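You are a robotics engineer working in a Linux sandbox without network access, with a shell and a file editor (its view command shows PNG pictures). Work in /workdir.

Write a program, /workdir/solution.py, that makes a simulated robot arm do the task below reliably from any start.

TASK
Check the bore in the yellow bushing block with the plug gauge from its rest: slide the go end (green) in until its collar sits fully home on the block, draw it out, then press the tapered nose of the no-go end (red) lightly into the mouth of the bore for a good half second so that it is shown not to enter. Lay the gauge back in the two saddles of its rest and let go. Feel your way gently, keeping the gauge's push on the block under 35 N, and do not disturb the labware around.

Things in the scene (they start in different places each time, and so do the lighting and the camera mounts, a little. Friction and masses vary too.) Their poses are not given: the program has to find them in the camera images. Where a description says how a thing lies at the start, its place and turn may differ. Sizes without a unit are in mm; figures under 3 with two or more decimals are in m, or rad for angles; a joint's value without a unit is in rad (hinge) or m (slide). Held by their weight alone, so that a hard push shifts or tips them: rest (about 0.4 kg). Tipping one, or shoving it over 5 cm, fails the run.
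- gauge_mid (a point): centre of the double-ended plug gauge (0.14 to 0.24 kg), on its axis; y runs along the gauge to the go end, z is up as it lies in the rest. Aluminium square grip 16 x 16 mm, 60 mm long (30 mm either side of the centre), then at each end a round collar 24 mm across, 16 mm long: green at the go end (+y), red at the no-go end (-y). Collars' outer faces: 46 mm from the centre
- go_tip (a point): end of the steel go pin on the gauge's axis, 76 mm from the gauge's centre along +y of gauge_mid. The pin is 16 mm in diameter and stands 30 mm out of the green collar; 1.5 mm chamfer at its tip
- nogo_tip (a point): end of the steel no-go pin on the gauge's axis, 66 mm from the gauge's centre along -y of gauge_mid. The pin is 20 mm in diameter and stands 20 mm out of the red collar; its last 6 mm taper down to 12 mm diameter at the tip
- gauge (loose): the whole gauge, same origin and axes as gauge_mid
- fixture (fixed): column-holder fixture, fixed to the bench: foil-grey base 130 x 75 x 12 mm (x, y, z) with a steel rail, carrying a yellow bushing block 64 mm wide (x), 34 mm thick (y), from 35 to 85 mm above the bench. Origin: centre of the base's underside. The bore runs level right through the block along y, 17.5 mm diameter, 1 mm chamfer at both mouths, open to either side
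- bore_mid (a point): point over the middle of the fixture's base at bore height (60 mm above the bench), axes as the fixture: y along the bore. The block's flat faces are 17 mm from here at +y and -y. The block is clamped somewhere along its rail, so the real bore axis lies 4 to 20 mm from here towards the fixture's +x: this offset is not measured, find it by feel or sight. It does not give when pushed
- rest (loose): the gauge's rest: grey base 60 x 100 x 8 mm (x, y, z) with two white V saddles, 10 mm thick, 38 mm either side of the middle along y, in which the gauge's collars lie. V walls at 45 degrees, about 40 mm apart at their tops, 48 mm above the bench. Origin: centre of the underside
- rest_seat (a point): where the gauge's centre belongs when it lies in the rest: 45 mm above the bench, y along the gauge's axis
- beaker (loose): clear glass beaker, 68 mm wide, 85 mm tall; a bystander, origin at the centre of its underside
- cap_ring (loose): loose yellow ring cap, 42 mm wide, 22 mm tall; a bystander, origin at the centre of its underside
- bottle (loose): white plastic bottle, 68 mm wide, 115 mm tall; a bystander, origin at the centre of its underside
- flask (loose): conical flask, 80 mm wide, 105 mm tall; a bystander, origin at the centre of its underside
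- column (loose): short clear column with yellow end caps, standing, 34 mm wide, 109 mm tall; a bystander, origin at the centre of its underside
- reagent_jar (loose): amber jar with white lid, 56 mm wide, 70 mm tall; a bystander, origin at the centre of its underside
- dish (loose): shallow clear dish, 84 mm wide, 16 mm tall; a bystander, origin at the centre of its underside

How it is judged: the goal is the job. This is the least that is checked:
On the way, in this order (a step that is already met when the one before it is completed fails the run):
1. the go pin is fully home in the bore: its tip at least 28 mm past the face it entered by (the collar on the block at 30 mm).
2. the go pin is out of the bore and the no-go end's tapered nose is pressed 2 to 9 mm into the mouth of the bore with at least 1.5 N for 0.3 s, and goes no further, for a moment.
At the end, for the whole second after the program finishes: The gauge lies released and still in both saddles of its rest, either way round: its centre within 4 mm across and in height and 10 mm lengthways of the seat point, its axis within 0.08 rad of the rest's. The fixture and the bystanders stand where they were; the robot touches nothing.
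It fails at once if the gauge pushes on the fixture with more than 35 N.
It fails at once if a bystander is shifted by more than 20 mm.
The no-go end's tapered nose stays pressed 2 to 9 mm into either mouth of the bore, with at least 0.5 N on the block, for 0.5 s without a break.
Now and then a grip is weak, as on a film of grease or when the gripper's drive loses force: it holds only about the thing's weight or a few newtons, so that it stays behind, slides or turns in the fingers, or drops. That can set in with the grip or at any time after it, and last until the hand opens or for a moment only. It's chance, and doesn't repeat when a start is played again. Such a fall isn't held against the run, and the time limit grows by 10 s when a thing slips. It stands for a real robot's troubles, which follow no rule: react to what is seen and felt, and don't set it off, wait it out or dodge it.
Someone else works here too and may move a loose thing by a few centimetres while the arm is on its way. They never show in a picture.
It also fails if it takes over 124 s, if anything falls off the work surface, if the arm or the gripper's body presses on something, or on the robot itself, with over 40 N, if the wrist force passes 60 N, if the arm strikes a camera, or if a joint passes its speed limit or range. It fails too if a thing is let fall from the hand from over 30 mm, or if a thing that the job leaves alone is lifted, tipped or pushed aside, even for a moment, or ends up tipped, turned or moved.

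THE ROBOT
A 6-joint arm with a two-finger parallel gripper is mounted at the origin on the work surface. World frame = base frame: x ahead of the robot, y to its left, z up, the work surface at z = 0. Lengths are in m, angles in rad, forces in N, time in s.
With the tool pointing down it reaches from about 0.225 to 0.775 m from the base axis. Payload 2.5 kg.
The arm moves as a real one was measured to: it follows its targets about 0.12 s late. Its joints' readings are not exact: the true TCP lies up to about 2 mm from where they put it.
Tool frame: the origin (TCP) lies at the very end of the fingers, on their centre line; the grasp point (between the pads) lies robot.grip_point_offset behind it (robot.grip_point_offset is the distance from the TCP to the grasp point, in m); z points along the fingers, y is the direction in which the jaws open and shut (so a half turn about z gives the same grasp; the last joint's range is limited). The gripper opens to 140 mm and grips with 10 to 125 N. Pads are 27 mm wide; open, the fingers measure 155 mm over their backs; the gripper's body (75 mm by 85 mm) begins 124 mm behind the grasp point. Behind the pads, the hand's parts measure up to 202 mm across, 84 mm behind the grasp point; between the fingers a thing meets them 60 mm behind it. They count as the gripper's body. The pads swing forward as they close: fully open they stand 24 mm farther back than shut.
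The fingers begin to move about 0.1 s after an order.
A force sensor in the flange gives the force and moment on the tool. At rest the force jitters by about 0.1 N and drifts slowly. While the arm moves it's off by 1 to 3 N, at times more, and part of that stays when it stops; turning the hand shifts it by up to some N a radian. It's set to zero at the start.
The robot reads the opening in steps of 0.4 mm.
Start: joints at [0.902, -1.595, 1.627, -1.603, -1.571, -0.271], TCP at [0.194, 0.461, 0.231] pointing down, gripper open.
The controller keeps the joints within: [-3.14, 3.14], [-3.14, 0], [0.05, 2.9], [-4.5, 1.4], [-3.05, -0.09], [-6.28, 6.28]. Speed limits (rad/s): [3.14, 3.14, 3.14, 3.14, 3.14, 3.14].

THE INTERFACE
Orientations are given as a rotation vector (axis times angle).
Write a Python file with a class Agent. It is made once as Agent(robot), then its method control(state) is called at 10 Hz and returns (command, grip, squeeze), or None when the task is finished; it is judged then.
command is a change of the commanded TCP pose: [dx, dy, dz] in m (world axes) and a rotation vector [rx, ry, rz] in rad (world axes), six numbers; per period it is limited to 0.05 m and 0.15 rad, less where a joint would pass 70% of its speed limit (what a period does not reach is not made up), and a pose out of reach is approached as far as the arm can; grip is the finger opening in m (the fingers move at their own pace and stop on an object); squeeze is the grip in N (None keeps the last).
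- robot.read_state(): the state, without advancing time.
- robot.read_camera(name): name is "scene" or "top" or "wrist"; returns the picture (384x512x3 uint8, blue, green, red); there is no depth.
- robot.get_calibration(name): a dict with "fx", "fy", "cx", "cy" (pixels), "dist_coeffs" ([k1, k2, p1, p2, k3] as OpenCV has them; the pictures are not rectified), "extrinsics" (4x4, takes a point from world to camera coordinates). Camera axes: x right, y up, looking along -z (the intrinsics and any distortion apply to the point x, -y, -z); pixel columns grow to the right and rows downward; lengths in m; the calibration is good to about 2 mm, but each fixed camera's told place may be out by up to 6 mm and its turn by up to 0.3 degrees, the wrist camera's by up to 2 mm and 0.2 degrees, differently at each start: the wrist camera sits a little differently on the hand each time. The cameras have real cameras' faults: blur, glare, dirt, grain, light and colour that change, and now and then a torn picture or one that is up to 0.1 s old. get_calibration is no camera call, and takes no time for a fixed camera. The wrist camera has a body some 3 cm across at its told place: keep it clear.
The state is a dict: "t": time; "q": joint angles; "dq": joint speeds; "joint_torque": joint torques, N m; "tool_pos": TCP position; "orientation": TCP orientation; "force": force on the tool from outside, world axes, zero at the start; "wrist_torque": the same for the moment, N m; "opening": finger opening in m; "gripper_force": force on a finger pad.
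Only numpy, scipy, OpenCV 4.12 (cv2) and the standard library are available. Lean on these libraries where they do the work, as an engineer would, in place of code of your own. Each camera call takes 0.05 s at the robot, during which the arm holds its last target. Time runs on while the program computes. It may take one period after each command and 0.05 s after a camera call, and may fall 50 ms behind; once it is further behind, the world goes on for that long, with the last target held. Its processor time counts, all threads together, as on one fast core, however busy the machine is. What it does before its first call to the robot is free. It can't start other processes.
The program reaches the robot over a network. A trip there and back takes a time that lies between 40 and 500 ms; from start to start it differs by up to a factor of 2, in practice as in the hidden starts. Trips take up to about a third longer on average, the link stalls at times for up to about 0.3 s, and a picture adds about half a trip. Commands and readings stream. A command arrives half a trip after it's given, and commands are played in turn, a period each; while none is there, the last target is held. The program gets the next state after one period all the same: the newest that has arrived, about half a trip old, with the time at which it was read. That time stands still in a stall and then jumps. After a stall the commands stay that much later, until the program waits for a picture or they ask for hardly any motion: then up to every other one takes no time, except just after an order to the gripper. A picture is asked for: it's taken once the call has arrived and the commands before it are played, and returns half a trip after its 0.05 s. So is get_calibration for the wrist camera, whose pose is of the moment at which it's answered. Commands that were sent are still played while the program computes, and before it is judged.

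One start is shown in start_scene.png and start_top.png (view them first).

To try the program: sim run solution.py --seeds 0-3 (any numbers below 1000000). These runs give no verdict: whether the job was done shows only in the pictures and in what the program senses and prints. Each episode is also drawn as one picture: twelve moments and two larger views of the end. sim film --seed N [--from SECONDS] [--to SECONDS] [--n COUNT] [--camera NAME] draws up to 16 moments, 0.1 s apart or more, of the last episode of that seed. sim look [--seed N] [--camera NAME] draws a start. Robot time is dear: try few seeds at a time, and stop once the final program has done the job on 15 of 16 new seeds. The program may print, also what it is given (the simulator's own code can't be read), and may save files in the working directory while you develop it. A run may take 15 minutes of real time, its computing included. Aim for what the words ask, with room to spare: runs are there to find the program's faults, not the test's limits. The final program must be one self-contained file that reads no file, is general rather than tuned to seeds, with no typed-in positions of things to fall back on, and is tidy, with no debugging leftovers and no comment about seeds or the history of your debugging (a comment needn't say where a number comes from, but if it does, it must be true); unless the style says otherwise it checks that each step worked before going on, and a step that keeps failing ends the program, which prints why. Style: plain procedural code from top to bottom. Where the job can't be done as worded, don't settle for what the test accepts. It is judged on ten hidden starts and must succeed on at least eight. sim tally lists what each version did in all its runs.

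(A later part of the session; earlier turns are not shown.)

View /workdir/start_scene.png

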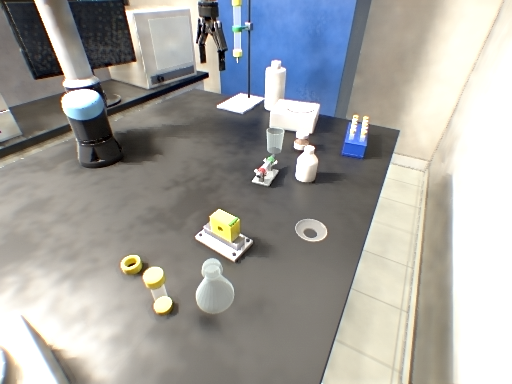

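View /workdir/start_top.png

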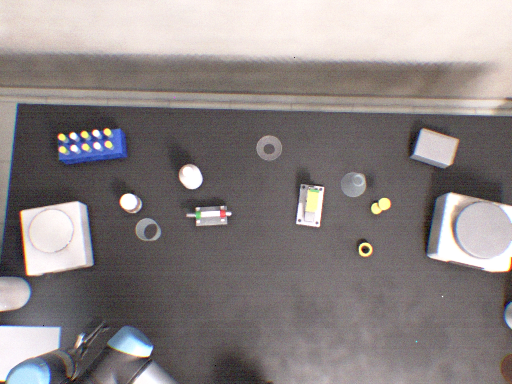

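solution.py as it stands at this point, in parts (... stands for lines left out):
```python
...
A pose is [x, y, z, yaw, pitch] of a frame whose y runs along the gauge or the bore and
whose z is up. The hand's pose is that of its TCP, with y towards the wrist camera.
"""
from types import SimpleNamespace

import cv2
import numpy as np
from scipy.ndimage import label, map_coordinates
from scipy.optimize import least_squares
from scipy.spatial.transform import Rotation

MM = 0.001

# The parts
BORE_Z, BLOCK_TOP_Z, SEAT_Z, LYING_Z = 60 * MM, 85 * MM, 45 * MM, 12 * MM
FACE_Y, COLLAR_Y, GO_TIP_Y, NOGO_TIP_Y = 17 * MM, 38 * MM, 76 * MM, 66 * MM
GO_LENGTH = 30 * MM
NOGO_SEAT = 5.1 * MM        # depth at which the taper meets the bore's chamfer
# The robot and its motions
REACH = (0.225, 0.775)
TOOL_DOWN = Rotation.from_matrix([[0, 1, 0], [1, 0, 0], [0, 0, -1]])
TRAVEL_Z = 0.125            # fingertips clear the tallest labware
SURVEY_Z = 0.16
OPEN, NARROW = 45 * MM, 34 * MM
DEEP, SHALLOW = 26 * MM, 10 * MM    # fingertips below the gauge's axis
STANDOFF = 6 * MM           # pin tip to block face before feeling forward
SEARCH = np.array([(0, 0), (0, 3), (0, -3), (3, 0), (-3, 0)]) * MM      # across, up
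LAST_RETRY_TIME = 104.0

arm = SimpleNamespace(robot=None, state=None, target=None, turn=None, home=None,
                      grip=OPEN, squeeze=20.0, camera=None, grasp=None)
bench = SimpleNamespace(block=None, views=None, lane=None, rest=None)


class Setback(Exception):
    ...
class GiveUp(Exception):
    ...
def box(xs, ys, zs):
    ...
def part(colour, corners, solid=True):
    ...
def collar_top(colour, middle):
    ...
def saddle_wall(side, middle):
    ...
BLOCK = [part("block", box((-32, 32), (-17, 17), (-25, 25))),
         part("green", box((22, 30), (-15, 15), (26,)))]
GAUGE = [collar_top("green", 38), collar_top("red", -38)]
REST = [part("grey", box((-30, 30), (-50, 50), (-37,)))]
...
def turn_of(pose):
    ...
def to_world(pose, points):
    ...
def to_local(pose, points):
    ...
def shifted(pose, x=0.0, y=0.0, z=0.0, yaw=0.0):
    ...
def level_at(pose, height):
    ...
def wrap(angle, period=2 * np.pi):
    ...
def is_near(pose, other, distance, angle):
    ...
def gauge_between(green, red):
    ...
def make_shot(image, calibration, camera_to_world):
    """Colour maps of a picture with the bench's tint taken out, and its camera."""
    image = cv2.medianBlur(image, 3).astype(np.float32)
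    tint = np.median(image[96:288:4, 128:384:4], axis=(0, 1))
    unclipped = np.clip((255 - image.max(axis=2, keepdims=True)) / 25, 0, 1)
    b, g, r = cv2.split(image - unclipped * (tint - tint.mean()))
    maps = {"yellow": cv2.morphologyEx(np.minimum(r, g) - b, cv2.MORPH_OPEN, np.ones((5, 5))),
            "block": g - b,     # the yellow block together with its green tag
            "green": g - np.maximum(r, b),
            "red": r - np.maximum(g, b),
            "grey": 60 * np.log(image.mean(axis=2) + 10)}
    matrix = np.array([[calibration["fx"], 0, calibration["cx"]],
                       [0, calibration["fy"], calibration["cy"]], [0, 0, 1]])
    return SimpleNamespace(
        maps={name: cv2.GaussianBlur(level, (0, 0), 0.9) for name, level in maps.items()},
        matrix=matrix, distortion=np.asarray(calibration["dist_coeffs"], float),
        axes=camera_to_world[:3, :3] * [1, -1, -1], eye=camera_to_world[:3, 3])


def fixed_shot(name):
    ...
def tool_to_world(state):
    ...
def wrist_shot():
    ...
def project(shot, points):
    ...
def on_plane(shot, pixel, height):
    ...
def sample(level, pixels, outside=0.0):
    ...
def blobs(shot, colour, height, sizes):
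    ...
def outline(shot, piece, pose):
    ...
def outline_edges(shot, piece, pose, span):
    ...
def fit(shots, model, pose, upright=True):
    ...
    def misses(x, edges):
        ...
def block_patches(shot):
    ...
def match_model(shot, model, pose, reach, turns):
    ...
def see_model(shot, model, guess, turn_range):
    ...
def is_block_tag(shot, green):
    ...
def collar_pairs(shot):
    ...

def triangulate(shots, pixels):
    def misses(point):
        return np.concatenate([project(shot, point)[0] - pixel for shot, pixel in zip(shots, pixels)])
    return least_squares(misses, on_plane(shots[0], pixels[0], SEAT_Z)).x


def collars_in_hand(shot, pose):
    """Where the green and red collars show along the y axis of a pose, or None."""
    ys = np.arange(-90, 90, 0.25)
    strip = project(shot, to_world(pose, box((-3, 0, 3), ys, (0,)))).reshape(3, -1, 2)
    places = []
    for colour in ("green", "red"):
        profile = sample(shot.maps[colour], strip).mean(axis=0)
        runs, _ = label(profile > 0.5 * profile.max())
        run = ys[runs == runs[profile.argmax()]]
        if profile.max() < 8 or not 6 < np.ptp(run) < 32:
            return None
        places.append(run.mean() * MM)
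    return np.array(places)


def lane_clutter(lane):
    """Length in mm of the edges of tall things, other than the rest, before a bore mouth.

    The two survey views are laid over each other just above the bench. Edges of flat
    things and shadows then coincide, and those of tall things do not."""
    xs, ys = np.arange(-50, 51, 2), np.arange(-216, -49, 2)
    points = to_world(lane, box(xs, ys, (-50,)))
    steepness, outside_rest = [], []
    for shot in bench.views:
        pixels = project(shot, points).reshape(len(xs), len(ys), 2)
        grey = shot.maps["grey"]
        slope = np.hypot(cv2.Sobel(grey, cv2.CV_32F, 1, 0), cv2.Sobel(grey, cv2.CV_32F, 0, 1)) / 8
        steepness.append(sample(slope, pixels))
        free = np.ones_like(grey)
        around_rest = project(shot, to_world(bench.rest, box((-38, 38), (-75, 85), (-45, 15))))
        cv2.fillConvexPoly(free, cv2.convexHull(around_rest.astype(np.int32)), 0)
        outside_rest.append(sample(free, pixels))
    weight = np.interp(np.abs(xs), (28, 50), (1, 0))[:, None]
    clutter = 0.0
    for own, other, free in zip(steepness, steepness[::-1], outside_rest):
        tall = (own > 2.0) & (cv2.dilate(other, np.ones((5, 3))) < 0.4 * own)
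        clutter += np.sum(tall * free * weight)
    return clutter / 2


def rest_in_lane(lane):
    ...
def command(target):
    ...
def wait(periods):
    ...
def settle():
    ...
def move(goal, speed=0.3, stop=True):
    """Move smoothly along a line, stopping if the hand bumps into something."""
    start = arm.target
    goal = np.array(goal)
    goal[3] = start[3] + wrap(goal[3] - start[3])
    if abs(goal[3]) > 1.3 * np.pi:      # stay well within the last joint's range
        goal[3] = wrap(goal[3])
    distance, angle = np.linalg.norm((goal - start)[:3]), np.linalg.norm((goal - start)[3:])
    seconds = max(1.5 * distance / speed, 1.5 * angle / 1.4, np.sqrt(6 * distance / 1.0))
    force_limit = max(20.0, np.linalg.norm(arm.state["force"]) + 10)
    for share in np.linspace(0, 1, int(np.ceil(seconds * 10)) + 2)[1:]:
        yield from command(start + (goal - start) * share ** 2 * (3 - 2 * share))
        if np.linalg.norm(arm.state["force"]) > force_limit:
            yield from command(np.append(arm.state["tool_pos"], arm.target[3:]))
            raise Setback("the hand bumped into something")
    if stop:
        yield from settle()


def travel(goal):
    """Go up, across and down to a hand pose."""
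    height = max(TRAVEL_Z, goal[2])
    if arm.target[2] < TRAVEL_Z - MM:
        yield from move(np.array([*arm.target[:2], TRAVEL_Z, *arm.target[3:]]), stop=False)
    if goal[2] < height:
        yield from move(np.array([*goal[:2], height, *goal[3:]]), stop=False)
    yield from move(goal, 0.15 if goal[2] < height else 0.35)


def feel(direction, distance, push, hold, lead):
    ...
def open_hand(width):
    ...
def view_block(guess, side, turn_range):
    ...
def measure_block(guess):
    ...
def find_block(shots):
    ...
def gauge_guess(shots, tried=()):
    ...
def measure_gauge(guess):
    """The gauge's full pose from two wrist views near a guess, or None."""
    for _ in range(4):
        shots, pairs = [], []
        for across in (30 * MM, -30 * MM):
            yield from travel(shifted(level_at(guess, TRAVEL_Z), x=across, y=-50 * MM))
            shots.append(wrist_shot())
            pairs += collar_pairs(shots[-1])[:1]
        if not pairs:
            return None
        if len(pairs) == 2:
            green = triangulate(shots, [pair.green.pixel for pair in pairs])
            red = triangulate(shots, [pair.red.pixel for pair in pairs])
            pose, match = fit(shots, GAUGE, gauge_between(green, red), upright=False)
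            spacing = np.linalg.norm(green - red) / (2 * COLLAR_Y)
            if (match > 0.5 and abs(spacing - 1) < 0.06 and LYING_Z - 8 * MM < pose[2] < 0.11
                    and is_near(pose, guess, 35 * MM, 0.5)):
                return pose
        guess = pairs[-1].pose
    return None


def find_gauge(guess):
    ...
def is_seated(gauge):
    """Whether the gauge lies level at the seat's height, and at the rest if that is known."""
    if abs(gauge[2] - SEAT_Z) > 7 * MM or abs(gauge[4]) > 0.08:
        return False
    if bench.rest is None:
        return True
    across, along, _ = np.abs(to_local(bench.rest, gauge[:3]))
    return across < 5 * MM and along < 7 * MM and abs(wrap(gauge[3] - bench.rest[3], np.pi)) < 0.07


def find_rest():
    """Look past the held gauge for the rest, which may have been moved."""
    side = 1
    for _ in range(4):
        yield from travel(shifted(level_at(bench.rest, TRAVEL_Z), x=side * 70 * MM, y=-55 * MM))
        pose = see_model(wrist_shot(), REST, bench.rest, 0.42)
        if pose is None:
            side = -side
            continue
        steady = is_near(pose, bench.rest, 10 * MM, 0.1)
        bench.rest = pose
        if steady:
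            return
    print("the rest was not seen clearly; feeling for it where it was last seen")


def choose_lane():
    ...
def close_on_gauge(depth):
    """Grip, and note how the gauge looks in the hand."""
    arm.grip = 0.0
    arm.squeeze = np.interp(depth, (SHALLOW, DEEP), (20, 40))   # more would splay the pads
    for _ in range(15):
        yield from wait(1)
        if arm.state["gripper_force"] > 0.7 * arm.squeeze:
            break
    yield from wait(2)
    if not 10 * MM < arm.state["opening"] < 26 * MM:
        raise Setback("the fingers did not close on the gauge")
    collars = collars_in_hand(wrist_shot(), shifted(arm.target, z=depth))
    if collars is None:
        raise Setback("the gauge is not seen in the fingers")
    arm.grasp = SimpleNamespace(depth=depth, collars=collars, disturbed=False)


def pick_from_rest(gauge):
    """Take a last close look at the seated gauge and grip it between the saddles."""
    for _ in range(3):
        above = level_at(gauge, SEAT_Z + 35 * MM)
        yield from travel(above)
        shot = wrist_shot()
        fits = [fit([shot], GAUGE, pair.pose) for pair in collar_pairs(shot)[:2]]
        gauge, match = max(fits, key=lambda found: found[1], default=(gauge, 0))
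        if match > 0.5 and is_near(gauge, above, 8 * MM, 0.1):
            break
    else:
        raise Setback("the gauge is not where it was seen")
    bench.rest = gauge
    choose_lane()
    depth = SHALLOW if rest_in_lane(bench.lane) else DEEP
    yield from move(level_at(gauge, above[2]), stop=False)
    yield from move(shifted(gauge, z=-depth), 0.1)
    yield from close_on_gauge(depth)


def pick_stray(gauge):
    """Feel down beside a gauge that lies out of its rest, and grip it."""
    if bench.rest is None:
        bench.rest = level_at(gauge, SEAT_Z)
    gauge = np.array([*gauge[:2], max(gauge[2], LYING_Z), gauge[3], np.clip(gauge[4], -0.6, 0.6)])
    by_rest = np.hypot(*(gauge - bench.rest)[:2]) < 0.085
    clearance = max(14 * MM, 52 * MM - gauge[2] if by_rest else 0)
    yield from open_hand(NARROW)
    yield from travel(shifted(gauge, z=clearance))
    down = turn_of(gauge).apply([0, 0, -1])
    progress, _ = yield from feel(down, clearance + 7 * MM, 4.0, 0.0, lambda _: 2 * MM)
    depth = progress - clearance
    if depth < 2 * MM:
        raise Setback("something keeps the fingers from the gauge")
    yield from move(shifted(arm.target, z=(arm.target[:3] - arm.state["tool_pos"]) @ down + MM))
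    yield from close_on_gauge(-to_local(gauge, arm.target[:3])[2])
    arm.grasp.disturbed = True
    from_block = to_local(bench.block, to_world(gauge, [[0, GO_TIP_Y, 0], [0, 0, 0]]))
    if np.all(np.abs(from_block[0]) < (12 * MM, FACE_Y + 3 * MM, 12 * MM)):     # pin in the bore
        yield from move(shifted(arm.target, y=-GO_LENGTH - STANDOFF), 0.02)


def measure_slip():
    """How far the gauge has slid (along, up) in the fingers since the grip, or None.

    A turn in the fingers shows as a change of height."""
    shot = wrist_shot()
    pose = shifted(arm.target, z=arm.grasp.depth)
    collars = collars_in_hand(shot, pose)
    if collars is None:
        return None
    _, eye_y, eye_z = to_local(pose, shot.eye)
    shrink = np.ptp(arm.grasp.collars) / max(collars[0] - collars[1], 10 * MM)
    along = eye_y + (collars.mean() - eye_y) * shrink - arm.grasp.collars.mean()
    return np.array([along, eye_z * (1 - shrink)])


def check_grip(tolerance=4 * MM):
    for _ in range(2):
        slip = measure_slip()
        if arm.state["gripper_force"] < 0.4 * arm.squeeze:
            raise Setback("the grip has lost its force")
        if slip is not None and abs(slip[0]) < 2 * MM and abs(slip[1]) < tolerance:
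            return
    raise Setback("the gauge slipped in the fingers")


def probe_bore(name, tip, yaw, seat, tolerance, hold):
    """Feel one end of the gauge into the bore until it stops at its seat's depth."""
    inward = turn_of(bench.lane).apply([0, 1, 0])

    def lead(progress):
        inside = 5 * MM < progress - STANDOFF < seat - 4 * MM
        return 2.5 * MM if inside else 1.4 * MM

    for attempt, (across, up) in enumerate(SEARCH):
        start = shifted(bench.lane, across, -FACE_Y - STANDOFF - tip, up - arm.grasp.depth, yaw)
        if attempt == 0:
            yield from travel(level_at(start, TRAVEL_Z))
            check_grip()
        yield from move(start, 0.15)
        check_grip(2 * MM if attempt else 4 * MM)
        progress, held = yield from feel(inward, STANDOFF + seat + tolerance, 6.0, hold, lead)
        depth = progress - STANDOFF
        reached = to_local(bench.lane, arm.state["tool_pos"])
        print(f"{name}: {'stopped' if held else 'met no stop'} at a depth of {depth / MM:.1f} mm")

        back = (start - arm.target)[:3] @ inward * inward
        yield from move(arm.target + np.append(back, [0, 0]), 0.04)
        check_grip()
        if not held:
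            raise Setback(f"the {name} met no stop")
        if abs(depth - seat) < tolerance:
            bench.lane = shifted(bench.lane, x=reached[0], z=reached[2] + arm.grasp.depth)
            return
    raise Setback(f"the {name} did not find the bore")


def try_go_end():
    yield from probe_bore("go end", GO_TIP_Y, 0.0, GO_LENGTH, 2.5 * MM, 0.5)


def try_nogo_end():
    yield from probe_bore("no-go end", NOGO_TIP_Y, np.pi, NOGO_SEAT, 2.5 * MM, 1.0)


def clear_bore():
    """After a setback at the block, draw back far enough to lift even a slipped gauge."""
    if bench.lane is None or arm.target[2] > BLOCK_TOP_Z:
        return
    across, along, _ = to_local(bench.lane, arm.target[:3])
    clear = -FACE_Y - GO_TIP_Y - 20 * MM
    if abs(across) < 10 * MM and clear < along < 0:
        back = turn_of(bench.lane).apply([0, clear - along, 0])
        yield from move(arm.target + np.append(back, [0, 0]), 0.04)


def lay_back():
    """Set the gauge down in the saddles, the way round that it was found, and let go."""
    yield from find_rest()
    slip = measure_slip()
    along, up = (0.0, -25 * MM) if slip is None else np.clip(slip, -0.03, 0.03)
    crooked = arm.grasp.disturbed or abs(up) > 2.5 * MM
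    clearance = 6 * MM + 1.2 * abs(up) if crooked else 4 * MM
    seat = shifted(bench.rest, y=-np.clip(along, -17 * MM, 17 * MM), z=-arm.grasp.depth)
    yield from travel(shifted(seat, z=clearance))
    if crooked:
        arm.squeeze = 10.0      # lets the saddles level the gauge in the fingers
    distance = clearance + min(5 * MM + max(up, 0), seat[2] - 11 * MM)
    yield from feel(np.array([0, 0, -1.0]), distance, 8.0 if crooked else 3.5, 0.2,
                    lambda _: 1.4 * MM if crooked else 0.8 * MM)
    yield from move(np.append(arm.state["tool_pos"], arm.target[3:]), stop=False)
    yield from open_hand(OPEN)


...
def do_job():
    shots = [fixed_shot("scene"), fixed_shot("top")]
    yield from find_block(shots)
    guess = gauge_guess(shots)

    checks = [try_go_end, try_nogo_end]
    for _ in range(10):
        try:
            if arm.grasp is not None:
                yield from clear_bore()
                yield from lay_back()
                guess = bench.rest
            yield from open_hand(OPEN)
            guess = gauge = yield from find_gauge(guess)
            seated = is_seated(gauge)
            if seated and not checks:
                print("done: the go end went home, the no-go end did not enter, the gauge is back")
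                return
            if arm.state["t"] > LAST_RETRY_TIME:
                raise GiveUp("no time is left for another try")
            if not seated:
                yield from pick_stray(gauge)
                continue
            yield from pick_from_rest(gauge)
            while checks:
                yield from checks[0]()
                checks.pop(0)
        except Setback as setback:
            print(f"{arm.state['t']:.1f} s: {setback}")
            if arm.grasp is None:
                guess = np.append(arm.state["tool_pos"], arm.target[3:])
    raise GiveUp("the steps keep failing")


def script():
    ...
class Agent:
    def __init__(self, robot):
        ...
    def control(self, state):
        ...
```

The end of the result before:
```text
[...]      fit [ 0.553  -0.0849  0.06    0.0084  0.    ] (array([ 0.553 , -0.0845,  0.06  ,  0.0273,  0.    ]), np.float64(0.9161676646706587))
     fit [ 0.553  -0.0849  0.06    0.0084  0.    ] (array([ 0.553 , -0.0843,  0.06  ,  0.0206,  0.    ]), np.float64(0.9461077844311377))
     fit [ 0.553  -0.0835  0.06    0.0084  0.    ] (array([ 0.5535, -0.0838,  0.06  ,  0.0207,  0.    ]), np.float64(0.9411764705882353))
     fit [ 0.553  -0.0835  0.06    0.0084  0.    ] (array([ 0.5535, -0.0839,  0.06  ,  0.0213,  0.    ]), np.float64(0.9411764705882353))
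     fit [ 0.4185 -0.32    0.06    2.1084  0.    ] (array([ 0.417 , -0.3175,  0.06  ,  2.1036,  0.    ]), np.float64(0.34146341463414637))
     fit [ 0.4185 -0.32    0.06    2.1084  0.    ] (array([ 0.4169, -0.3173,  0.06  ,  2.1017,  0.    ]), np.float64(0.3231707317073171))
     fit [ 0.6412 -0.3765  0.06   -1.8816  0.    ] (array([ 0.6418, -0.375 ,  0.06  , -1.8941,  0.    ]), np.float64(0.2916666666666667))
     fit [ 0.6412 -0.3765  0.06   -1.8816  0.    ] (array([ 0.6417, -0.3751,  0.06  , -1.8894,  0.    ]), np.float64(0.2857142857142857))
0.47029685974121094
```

```bash
cd /workdir; sed -i 's/abs(gauge\[4\]) > 0.08/abs(gauge[4]) > 0.13/' solution.py; cat solution.py hooks.py > dev.py; sim run dev.py --seeds 18,24
```

```text
seed 18: ran (118.78 s, 0.99 s of it while the program computed)
  peaks (forces smoothed over 0.04 s; joint_speed as a share of its limit): {'wrist_N': 12.63, 'joint_speed': 0.42}
  printed:
       4.5 fit ('B', array([ 0.6639,  0.1197,  0.06  , -0.2039,  0.    ]), 0.98)
       9.0 fit ('B', array([ 0.6664,  0.1213,  0.06  , -0.2017,  0.    ]), 0.99)
       13.4 fit ('G', array([ 0.4356,  0.1253,  0.0444, -0.002 , -0.0091]), 0.88)
       15.8 fit ('G', array([ 0.4355,  0.1256,  0.045 , -0.0058,  0.    ]), 0.85)
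       15.8 fit ('G', array([ 0.4255,  0.1267,  0.045 , -0.2543,  0.    ]), 0.34)
       15.8 lane_clutter (3, False)
       15.8 lane_clutter (187, False)
       22.0 measure_slip (array([-1.6, -3.1]), 14.5, 40)
       24.0 measure_slip (array([-1.8, -3.4]), 14.5, 40)
       34.9 feel 10.9s prog 36.8 True peak ax 9.5 lat 4.2 end 9.4 moved [-0.2 38.   0.4]
    go end: stopped at a depth of 30.8 mm
       37.3 measure_slip (array([-3. , -5.3]), 14.5, 40)
       37.7 measure_slip (array([-2.8, -5. ]), 14.5, 40)
    37.7 s: the gauge slipped in the fingers
       41.7 fit ('R', array([ 0.436 ,  0.1258,  0.045 , -0.0032,  0.    ]), 0.83)
       42.2 measure_slip (array([-0.4, -1.2]), 14.5, 40)
       47.7 feel 2.8s prog 3.9 True peak ax 11.8 lat 2.9 end 11.8 moved [-0.  -0.  -4.5]
       52.7 fit ('G', array([ 0.4367,  0.1258,  0.0436, -0.0029, -0.0306]), 0.94)
       55.1 fit ('G', array([ 0.4366,  0.1263,  0.045 , -0.0089,  0.    ]), 0.82)
       55.1 fit ('G', array([ 0.4265,  0.1276,  0.045 , -0.2541,  0.    ]), 0.35)
       55.1 lane_clutter (3, False)
       55.1 lane_clutter (187, False)
       61.2 measure_slip (array([-1.3, -2.5]), 14.5, 40)
       63.3 measure_slip (array([-2.3, -4. ]), 14.5, 40)
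       63.6 measure_slip (array([-2.3, -4. ]), 14.5, 40)
    63.6 s: the gauge slipped in the fingers
       67.7 fit ('R', array([ 0.4371,  0.1259,  0.045 , -0.0064,  0.    ]), 0.85)
       68.2 measure_slip (array([-0.3, -0.9]), 14.5, 40)
       73.7 feel 2.7s prog 3.9 True peak ax 10.0 lat 2.4 end 10.0 moved [-0.   0.  -4.4]
       78.7 fit ('G', array([ 0.4377,  0.126 ,  0.0442, -0.0016, -0.0086]), 0.93)
       81.0 fit ('G', array([ 0.4376,  0.1262,  0.045 , -0.0056,  0.    ]), 0.88)
       81.0 fit ('G', array([ 0.4275,  0.1277,  0.045 , -0.2697,  0.    ]), 0.32)
       81.0 lane_clutter (3, False)
       81.0 lane_clutter (187, False)
       87.2 measure_slip (array([-1.6, -2.5]), 14.5, 40)
       89.2 measure_slip (array([-1.9, -3.4]), 14.5, 40)
       99.8 feel 10.6s prog 36.8 True peak ax 9.1 lat 3.4 end 9.1 moved [-0.2 38.1  0.3]
    go end: stopped at a depth of 30.8 mm
       102.1 measure_slip (array([-2.9, -5. ]), 14.5, 40)
       102.5 measure_slip (array([-2.3, -4. ]), 14.5, 40)
    102.5 s: the gauge slipped in the fingers
       106.5 fit ('R', array([ 0.438 ,  0.1258,  0.045 , -0.0038,  0.    ]), 0.85)
       106.8 measure_slip (array([-0.5, -1.2]), 14.5, 40)
       112.3 feel 2.8s prog 3.9 True peak ax 9.6 lat 2.2 end 9.6 moved [ 0.   0.  -4.7]
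       117.3 fit ('G', array([ 0.4386,  0.126 ,  0.044 ,  0.0004, -0.0271]), 0.9)
    stopping: no time is left for another try
    data/r_665_121.pkl
seed 24: ran (123.77 s, 1.28 s of it while the program computed)
  peaks (forces smoothed over 0.04 s; joint_speed as a share of its limit): {'wrist_N': 10.36, 'joint_speed': 0.48}
  printed:
       5.3 fit ('B', array([ 0.5529, -0.0843,  0.06  ,  0.0198,  0.    ]), 0.9)
       10.2 fit ('B', array([ 0.5478, -0.0865,  0.06  ,  0.0116,  0.    ]), 0.82)
       15.0 fit ('G', array([ 0.5519,  0.0495,  0.0445,  0.1259, -0.029 ]), 0.79)
       17.7 fit ('G', array([0.5524, 0.0503, 0.045 , 0.1203, 0.    ]), 0.73)
       17.7 fit ('G', array([0.5646, 0.0529, 0.045 , 0.4739, 0.    ]), 0.31)
       17.7 lane_clutter (8, False)
       17.7 lane_clutter (0, True)
       24.3 measure_slip (array([0.9, 0.9]), 14.5, 40)
       26.6 measure_slip (array([1.3, 1.2]), 14.5, 40)
       39.4 feel 12.7s prog 37.8 True peak ax 9.0 lat 1.8 end 9.0 moved [ 0.  39.2 -0. ]
    go end: stopped at a depth of 31.8 mm
       42.0 measure_slip (array([1.3, 1.2]), 14.5, 40)
       47.6 measure_slip None
       48.1 measure_slip None
    48.1 s: the gauge slipped in the fingers
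       52.9 fit ('R', array([0.5531, 0.0478, 0.045 , 0.1249, 0.    ]), 0.54)
       53.6 measure_slip (array([0.7, 0.9]), 14.5, 40)
       59.3 feel 3.0s prog 3.8 True peak ax 8.2 lat 2.4 end 8.2 moved [-0.   0.  -4.6]
       65.0 fit ('G', array([ 0.5539,  0.0461,  0.0441,  0.1284, -0.0434]), 0.85)
       67.7 fit ('G', array([0.5542, 0.0471, 0.045 , 0.1173, 0.    ]), 0.71)
       67.7 fit ('G', array([0.566 , 0.0507, 0.045 , 0.4747, 0.    ]), 0.4)
       67.7 lane_clutter (8, False)
       67.7 lane_clutter (0, True)
       76.6 measure_slip None
       77.1 measure_slip None
    77.1 s: the gauge slipped in the fingers
       81.7 fit ('R', array([0.5545, 0.048 , 0.045 , 0.1208, 0.    ]), 0.5)
       82.3 measure_slip (array([0.4, 0. ]), 14.5, 40)
       87.8 feel 2.8s prog 3.8 True peak ax 7.0 lat 2.6 end 7.0 moved [-0.   0.  -4.7]
       93.4 fit ('G', array([ 0.5552,  0.0467,  0.0442,  0.1258, -0.0317]), 0.86)
       97.3 fit ('G', array([ 0.5549,  0.0466,  0.044 ,  0.1167, -0.0339]), 0.8)
       101.3 fit ('G', array([ 0.555 ,  0.0466,  0.0439,  0.1185, -0.046 ]), 0.86)
       103.8 fit ('G', array([0.5555, 0.0477, 0.045 , 0.1136, 0.    ]), 0.73)
       103.8 fit ('G', array([0.5672, 0.0511, 0.045 , 0.4666, 0.    ]), 0.39)
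       103.8 lane_clutter (8, False)
       103.8 lane_clutter (2, True)
       112.6 measure_slip None
       113.1 measure_slip None
    113.1 s: the gauge slipped in the fingers
       117.7 fit ('R', array([0.5559, 0.048 , 0.045 , 0.1172, 0.    ]), 0.58)
       118.3 measure_slip (array([-1.2, -6.4]), 14.2, 47)
    data/r_550_-85.pkl
seed 18 drawn, picture: /workdir/pics/film_14_18.png
seed 24 drawn, picture: /workdir/pics/film_14_24.png
2 run
```

```bash
cd /workdir; cat > t6.py <<'E'
from solution import *
import pickle,sys
rows=[]
for f in sys.argv[1:]:
    A=[x for x in pickle.load(open(f,'rb'))['shots'] if x[0].startswith(('close_on','measure_slip'))][:8]
    I=[]
    for x in A:
        s=make_shot(*x[1:4]); im=cv2.resize(x[1][90:350,222:302],None,fx=2,fy=2); cv2.putText(im,x[0][-5:],(5,15),0,.5,(0,255,255))
        ys=np.arange(-90,90,.25); pose=shifted(x[4],z=.026); strip=project(s,to_world(pose,box((-3,0,3),ys,(0,)))).reshape(3,-1,2)
        pl=np.zeros((520,90,3),'u1')
        for c,col in (('green',(0,255,0)),('red',(0,0,255))):
            pr=sample(s.maps[c],strip).mean(0); cv2.polylines(pl,[np.c_[10+pr*.8,(strip[1,:,1]-90)*2].astype('i4')],False,col)
        I+= [im,pl]; print(x[0],collars_in_hand(s,pose))
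    rows.append(np.hstack(I))
w=min(r.shape[1] for r in rows)
cv2.imwrite('m.png',np.vstack([r[:,:w] for r in rows]))
E
python3 t6.py data/r_665_121.pkl data/r_550_-85.pkl
```

View /workdir/m.png

```text
close_on_gauge 18.9 [ 0.03525 -0.04625]
measure_slip 22.0 [ 0.034375 -0.045875]
measure_slip 24.0 [ 0.03425  -0.045875]
measure_slip 37.3 [ 0.0335   -0.045875]
measure_slip 37.7 [ 0.033625 -0.045875]
measure_slip 42.2 [ 0.035125 -0.045875]
close_on_gauge 58.0 [ 0.03525  -0.046125]
measure_slip 61.2 [ 0.0345   -0.045875]
close_on_gauge 21.1 [ 0.034125 -0.044625]
measure_slip 24.3 [ 0.034875 -0.04425 ]
measure_slip 26.6 [ 0.035125 -0.044125]
measure_slip 42.0 [ 0.035125 -0.044125]
measure_slip 47.6 None
measure_slip 48.1 None
measure_slip 53.6 [ 0.034625 -0.0445  ]
close_on_gauge 71.0 [ 0.03375 -0.04475]
```

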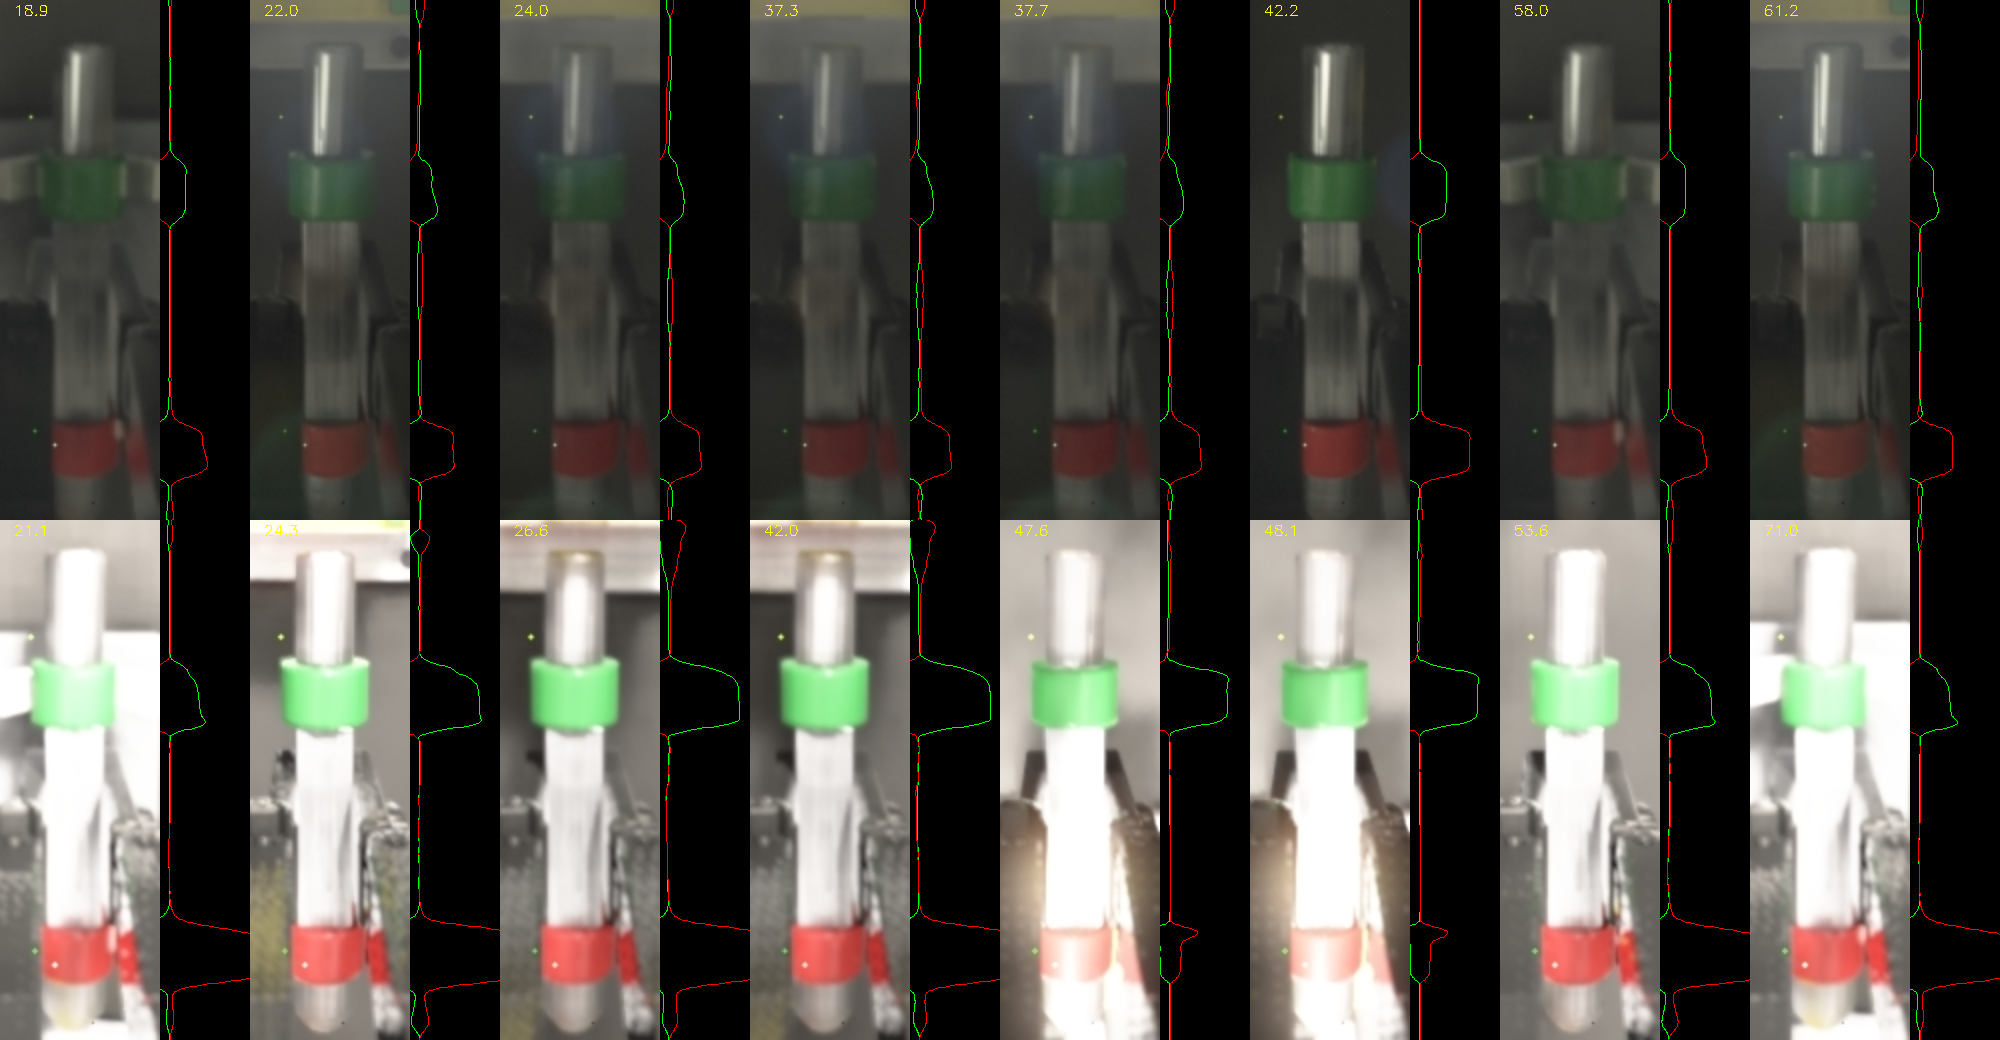

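```bash
cd /workdir; cat > ed.py <<'E'
s=open('solution.py').read()
def cut(a,b,new):
    global s
    i=s.index(a); j=s.index(b,i); s=s[:i]+new+s[j:]
def rep(a,b):
    global s
    assert s.count(a)==1,a
    s=s.replace(a,b)
def save(): open('solution.py','w').write(s)
E
python3 - <<'E'
from ed import *
rep("from scipy.ndimage import label, map_coordinates","from scipy.ndimage import gaussian_filter1d, map_coordinates")
rep('''            "grey": 60''','''            "green_not_red": g - r,
            "grey": 60''')
cut("def collars_in_hand","def lane_clutter",'''def collars_in_hand(shot, pose):
    """Where the green and red collars show along the y axis of a pose; NaN if one doesn't."""
    ys = np.arange(-90, 90, 0.2)
    strip = project(shot, to_world(pose, box((-4, -2, 0, 2, 4), ys, (0,)))).reshape(5, -1, 2)
    profile = sample(shot.maps["green_not_red"], strip).mean(axis=0)
    slope = gaussian_filter1d(profile, 3, order=1) / 0.2
    lengths = ys - ys[:, None]
    places = []
    for sign in (1, -1):
        ends = np.outer(np.clip(sign * slope, 0, None), np.clip(-sign * slope, 0, None))
        ends = np.sqrt(ends) * (lengths > 12) * (lengths < 21)
        first, last = np.unravel_index(ends.argmax(), ends.shape)
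        places.append((ys[first] + ys[last]) / 2 * MM if ends.max() > 2.5 else np.nan)
    return np.array(places)


''')
rep('''    if collars is None:
        raise Setback("the gauge is not seen in the fingers")
''','''    if np.isnan(collars).all():
        raise Setback("the gauge is not seen in the fingers")
''')
cut("    collars = collars_in_hand(shot, pose)\n    if collars is None","def probe_bore",'''    collars = collars_in_hand(shot, pose)
    moves = collars - arm.grasp.collars
    if np.isnan(moves).all():
        return None
    if np.isnan(moves).any():       # glare hides one collar
        return np.array([np.nanmean(moves), 0.0])
    _, eye_y, eye_z = to_local(pose, shot.eye)
    shrink = np.ptp(arm.grasp.collars) / max(collars[0] - collars[1], 10 * MM)
    along = eye_y + (collars.mean() - eye_y) * shrink - arm.grasp.collars.mean()
    return np.array([along, eye_z * (1 - shrink)])


def check_grip(tolerance=4.5 * MM):
    for _ in range(2):
        slip = measure_slip()
        if arm.state["gripper_force"] < 0.4 * arm.squeeze:
            raise Setback("the grip has lost its force")
        if slip is not None and abs(slip[0]) < 2.5 * MM and abs(slip[1]) < tolerance:
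            return
    raise Setback("the gauge slipped in the fingers")


''')
cut("def probe_bore","def clear_bore",'''def probe_bore(name, tip, yaw, seat, hold, lead):
    """Feel one end of the gauge into the bore until it stops at its seat's depth."""
    inward = turn_of(bench.lane).apply([0, 1, 0])
    for attempt, (across, up) in enumerate(SEARCH):
        start = shifted(bench.lane, across, -FACE_Y - STANDOFF - tip, up - arm.grasp.depth, yaw)
        if attempt == 0:
            yield from travel(level_at(start, TRAVEL_Z))
            check_grip()
        yield from move(start, 0.15)
        progress, held = yield from feel(inward, STANDOFF + seat + 4 * MM, PUSH, hold, lead)
        depth = progress - STANDOFF - FINGER_GIVE
        reached = to_local(bench.lane, arm.state["tool_pos"])
        print(f"{name}: {'stopped' if held else 'met no stop'} at a depth of {depth / MM:.1f} mm")

        back = (start - arm.target)[:3] @ inward * inward
        yield from move(arm.target + np.append(back, [0, 0]), 0.05)
        if not held:
            raise Setback(f"the {name} met no stop")
        if depth > seat - 2.6 * MM:
            check_grip()
            bench.lane = shifted(bench.lane, x=reached[0], z=reached[2] + arm.grasp.depth)
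            return
        check_grip(2.5 * MM)
    raise Setback(f"the {name} did not find the bore")


def try_go_end():
    def lead(progress):     # short at the mouth and as the collar nears the block
        return np.interp((progress - STANDOFF) / MM, (3, 6, 22, 26), (1.8, 3.3, 3.3, 1.6)) * MM

    yield from probe_bore("go end", GO_TIP_Y, 0.0, GO_LENGTH, 0.5, lead)


def try_nogo_end():
    yield from probe_bore("no-go end", NOGO_TIP_Y, np.pi, NOGO_SEAT, 1.0, lambda _: 1.3 * MM)


''')
rep("STANDOFF = 6 * MM           # pin tip to block face before feeling forward\n","""STANDOFF = 5 * MM           # pin tip to block face before feeling forward
PUSH = 6.0                  # on the block, in N
FINGER_GIVE = 0.6 * MM      # under that push
""")
rep('''    height = max(TRAVEL_Z, goal[2])
    if arm.target[2] < TRAVEL_Z - MM:''','''    height = max(TRAVEL_Z, goal[2])
    if is_near(goal, arm.target, 10 * MM, 0.1):
        yield from move(goal, 0.15)
        return
    if arm.target[2] < TRAVEL_Z - MM:''')
rep("1.5 * angle / 1.4, np.sqrt(6 * distance / 1.0))","1.5 * angle / 1.45, np.sqrt(6 * distance / 1.4))")
rep("abs(spacing - 1) < 0.06","abs(spacing - 1) < 0.1")
cut("def pick_from_rest","def pick_stray",'''def pick_from_rest(gauge):
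    """From just above the seated gauge, grip it between the saddles."""
    bench.rest = gauge
    choose_lane()
    depth = SHALLOW if rest_in_lane(bench.lane) else DEEP
    if not is_near(gauge, arm.target, 3 * MM, 0.03):
        yield from move(level_at(gauge, arm.target[2]), stop=False)
    yield from move(shifted(gauge, z=-depth), 0.1)
    yield from close_on_gauge(depth)


''')
rep("def find_rest():",'''def look_into_rest(guess):
    """From just above the rest, the pose of the gauge if it is seated there, or None."""
    for _ in range(3):
        above = level_at(guess, SEAT_Z + 35 * MM)
        yield from travel(above)
        shot = wrist_shot()
        fits = [fit([shot], GAUGE, pair.pose) for pair in collar_pairs(shot)[:2]
                if abs(np.linalg.norm(pair.green.centre - pair.red.centre) - 2 * COLLAR_Y) < 6 * MM]
        gauge, match = max(fits, key=lambda found: found[1], default=(None, 0))
        if match > 0.5:
            if not is_seated(gauge):
                return None
            if is_near(gauge, above, 9 * MM, 0.1):
                return gauge
            guess = gauge
    return None


def find_rest():''')
rep("if crooked else 4 * MM","if crooked else 2.5 * MM")
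rep('''8.0 if crooked else 3.5, 0.2,
                    lambda _: 1.4 * MM if crooked else 0.8 * MM)''','''8.0 if crooked else 3.0, 0.0,
                    lambda _: 1.5 * MM if crooked else 0.6 * MM)''')
cut("            if arm.grasp is not None:\n                yield from clear_bore()","            while checks:",'''            seated = None
            if arm.grasp is not None:
                yield from clear_bore()
                yield from lay_back()
                guess = bench.rest
                seated = yield from look_into_rest(guess)
            if seated is None:
                if arm.state["t"] > LAST_RETRY_TIME:
                    raise GiveUp("no time is left for another try")
                yield from open_hand(OPEN)
                guess = yield from find_gauge(guess)
                if not is_seated(guess):
                    print("the gauge is out of its rest; fetching it")
                    yield from pick_stray(guess)
                    continue
                seated = yield from look_into_rest(guess)
                if seated is None:
                    raise Setback("the gauge is not where it was seen")
            if not checks:
                print("done: the go end went home, the no-go end did not enter, the gauge is back")
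                return
            yield from pick_from_rest(seated)
''')
rep("LAST_RETRY_TIME = 104.0","LAST_RETRY_TIME = 110.0")
save()
E
cat > t7.py <<'E'
import solution
from solution import *
import pickle,sys
np.set_printoptions(precision=1,suppress=True,linewidth=200)
I=[]
for f in sys.argv[1:]:
    A=pickle.load(open(f,'rb'))['shots']
    for x in A:
        s=make_shot(*x[1:4])
        if x[0].startswith(('close_on','measure_slip')): print(x[0],collars_in_hand(s,shifted(x[4],z=.026))*1e3)
    for x in [x for x in A if x[0].startswith('find_rest')][:2]:
        s=make_shot(*x[1:4]); rng=np.random.default_rng(0); out=[]
        for k in range(10):
            g=shifted(x[5],*rng.uniform(-.05,.05,2),yaw=rng.uniform(-.3,.3))
            p=match_model(s,REST,g,70,np.arange(-.42,.43,.14)); p=match_model(s,REST,p,10,(-.07,0,.07)); p,m=fit([s],REST,p); out.append((to_local(x[5],p[:3])[:2]*1e3,round(float(m),2)))
        print(out); im=x[1].copy()
        for pc in REST:
            px,r=outline(s,pc,p); cv2.polylines(im,[np.rint(px[r]).astype('i4')],True,(0,0,255))
        I.append(np.vstack([x[1],im]))
cv2.imwrite('m.png',np.hstack(I))
E
python3 t7.py data/r_665_121.pkl data/r_550_-85.pkl
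```

View /workdir/m.png

```text
close_on_gauge 18.9 [ 35.2 -46.1]
measure_slip 22.0 [ 35.1 -45.9]
measure_slip 24.0 [ 35.3 -45.8]
measure_slip 37.3 [ 35.3 -45.8]
measure_slip 37.7 [ 35.4 -45.8]
measure_slip 42.2 [ 35.1 -45.9]
close_on_gauge 58.0 [ 35.1 -46. ]
measure_slip 61.2 [ 35.2 -46. ]
measure_slip 63.3 [ 35.3 -45.9]
measure_slip 63.6 [ 35.3 -45.9]
measure_slip 68.2 [ 35. -46.]
close_on_gauge 84.0 [ 35.2 -46. ]
measure_slip 87.2 [ 35.1 -46.1]
measure_slip 89.2 [ 35.4 -45.9]
measure_slip 102.1 [ 35.3 -45.9]
measure_slip 102.5 [ 35.4 -45.9]
measure_slip 106.8 [ 35.1 -45.9]
[(array([0.4, 0.2]), 0.83), (array([0.4, 0.2]), 0.83), (array([0.4, 0.2]), 0.83), (array([0.4, 0.2]), 0.83), (array([0.4, 0.2]), 0.83), (array([0.4, 0.2]), 0.83), (array([0.4, 0.2]), 0.83), (array([0.4, 0.2]), 0.83), (array([0.4, 0.2]), 0.83), (array([0.4, 0.2]), 0.83)]
[(array([ 0.5, -0.4]), 0.85), (array([ 0.5, -0.4]), 0.85), (array([ 0.5, -0.4]), 0.85), (array([ 0.5, -0.4]), 0.85), (array([ 0.5, -0.4]), 0.85), (array([ 0.5, -0.4]), 0.85), (array([ 0.5, -0.4]), 0.85), (array([ 0.5, -0.4]), 0.85), (array([ 0.5, -0.4]), 0.85), (array([ 0.5, -0.4]), 0.85)]
close_on_gauge 21.1 [ 35.2 -44.5]
measure_slip 24.3 [ 35.4 -44.1]
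measure_slip 26.6 [ 35.3 -44. ]
measure_slip 42.0 [ 35.4 -44. ]
measure_slip 47.6 [ 35.1 -43.8]
measure_slip 48.1 [ 35.1 -43.8]
measure_slip 53.6 [ 35.3 -44.3]
close_on_gauge 71.0 [ 35.3 -44.6]
measure_slip 76.6 [ 35.2 -43.7]
measure_slip 77.1 [ 35.2 -43.7]
measure_slip 82.3 [ 35.4 -44.1]
close_on_gauge 107.2 [ 35.4 -44.6]
measure_slip 112.6 [ 36.  -41.8]
measure_slip 113.1 [ 36.  -41.8]
measure_slip 118.3 [ 36.2 -41.9]
[(array([ 0.5, -2.5]), 0.54), (array([ 0.5, -2.5]), 0.54), (array([ 0.5, -2.5]), 0.54), (array([ 0.5, -2.5]), 0.54), (array([ 0.4, -2.5]), 0.54), (array([ 0.5, -2.5]), 0.54), (array([ 0.4, -2.5]), 0.54), (array([ 0.5, -2.5]), 0.54), (array([ 0.4, -2.5]), 0.55), (array([ 0.5, -2.5]), 0.54)]
[(array([0.4, 0.8]), 0.5), (array([0.4, 0.8]), 0.5), (array([0.4, 0.8]), 0.5), (array([0.4, 0.8]), 0.5), (array([0.4, 0.8]), 0.5), (array([0.4, 0.8]), 0.5), (array([0.4, 0.8]), 0.5), (array([0.4, 0.8]), 0.5), (array([0.4, 0.8]), 0.5), (array([0.4, 0.8]), 0.5)]
```

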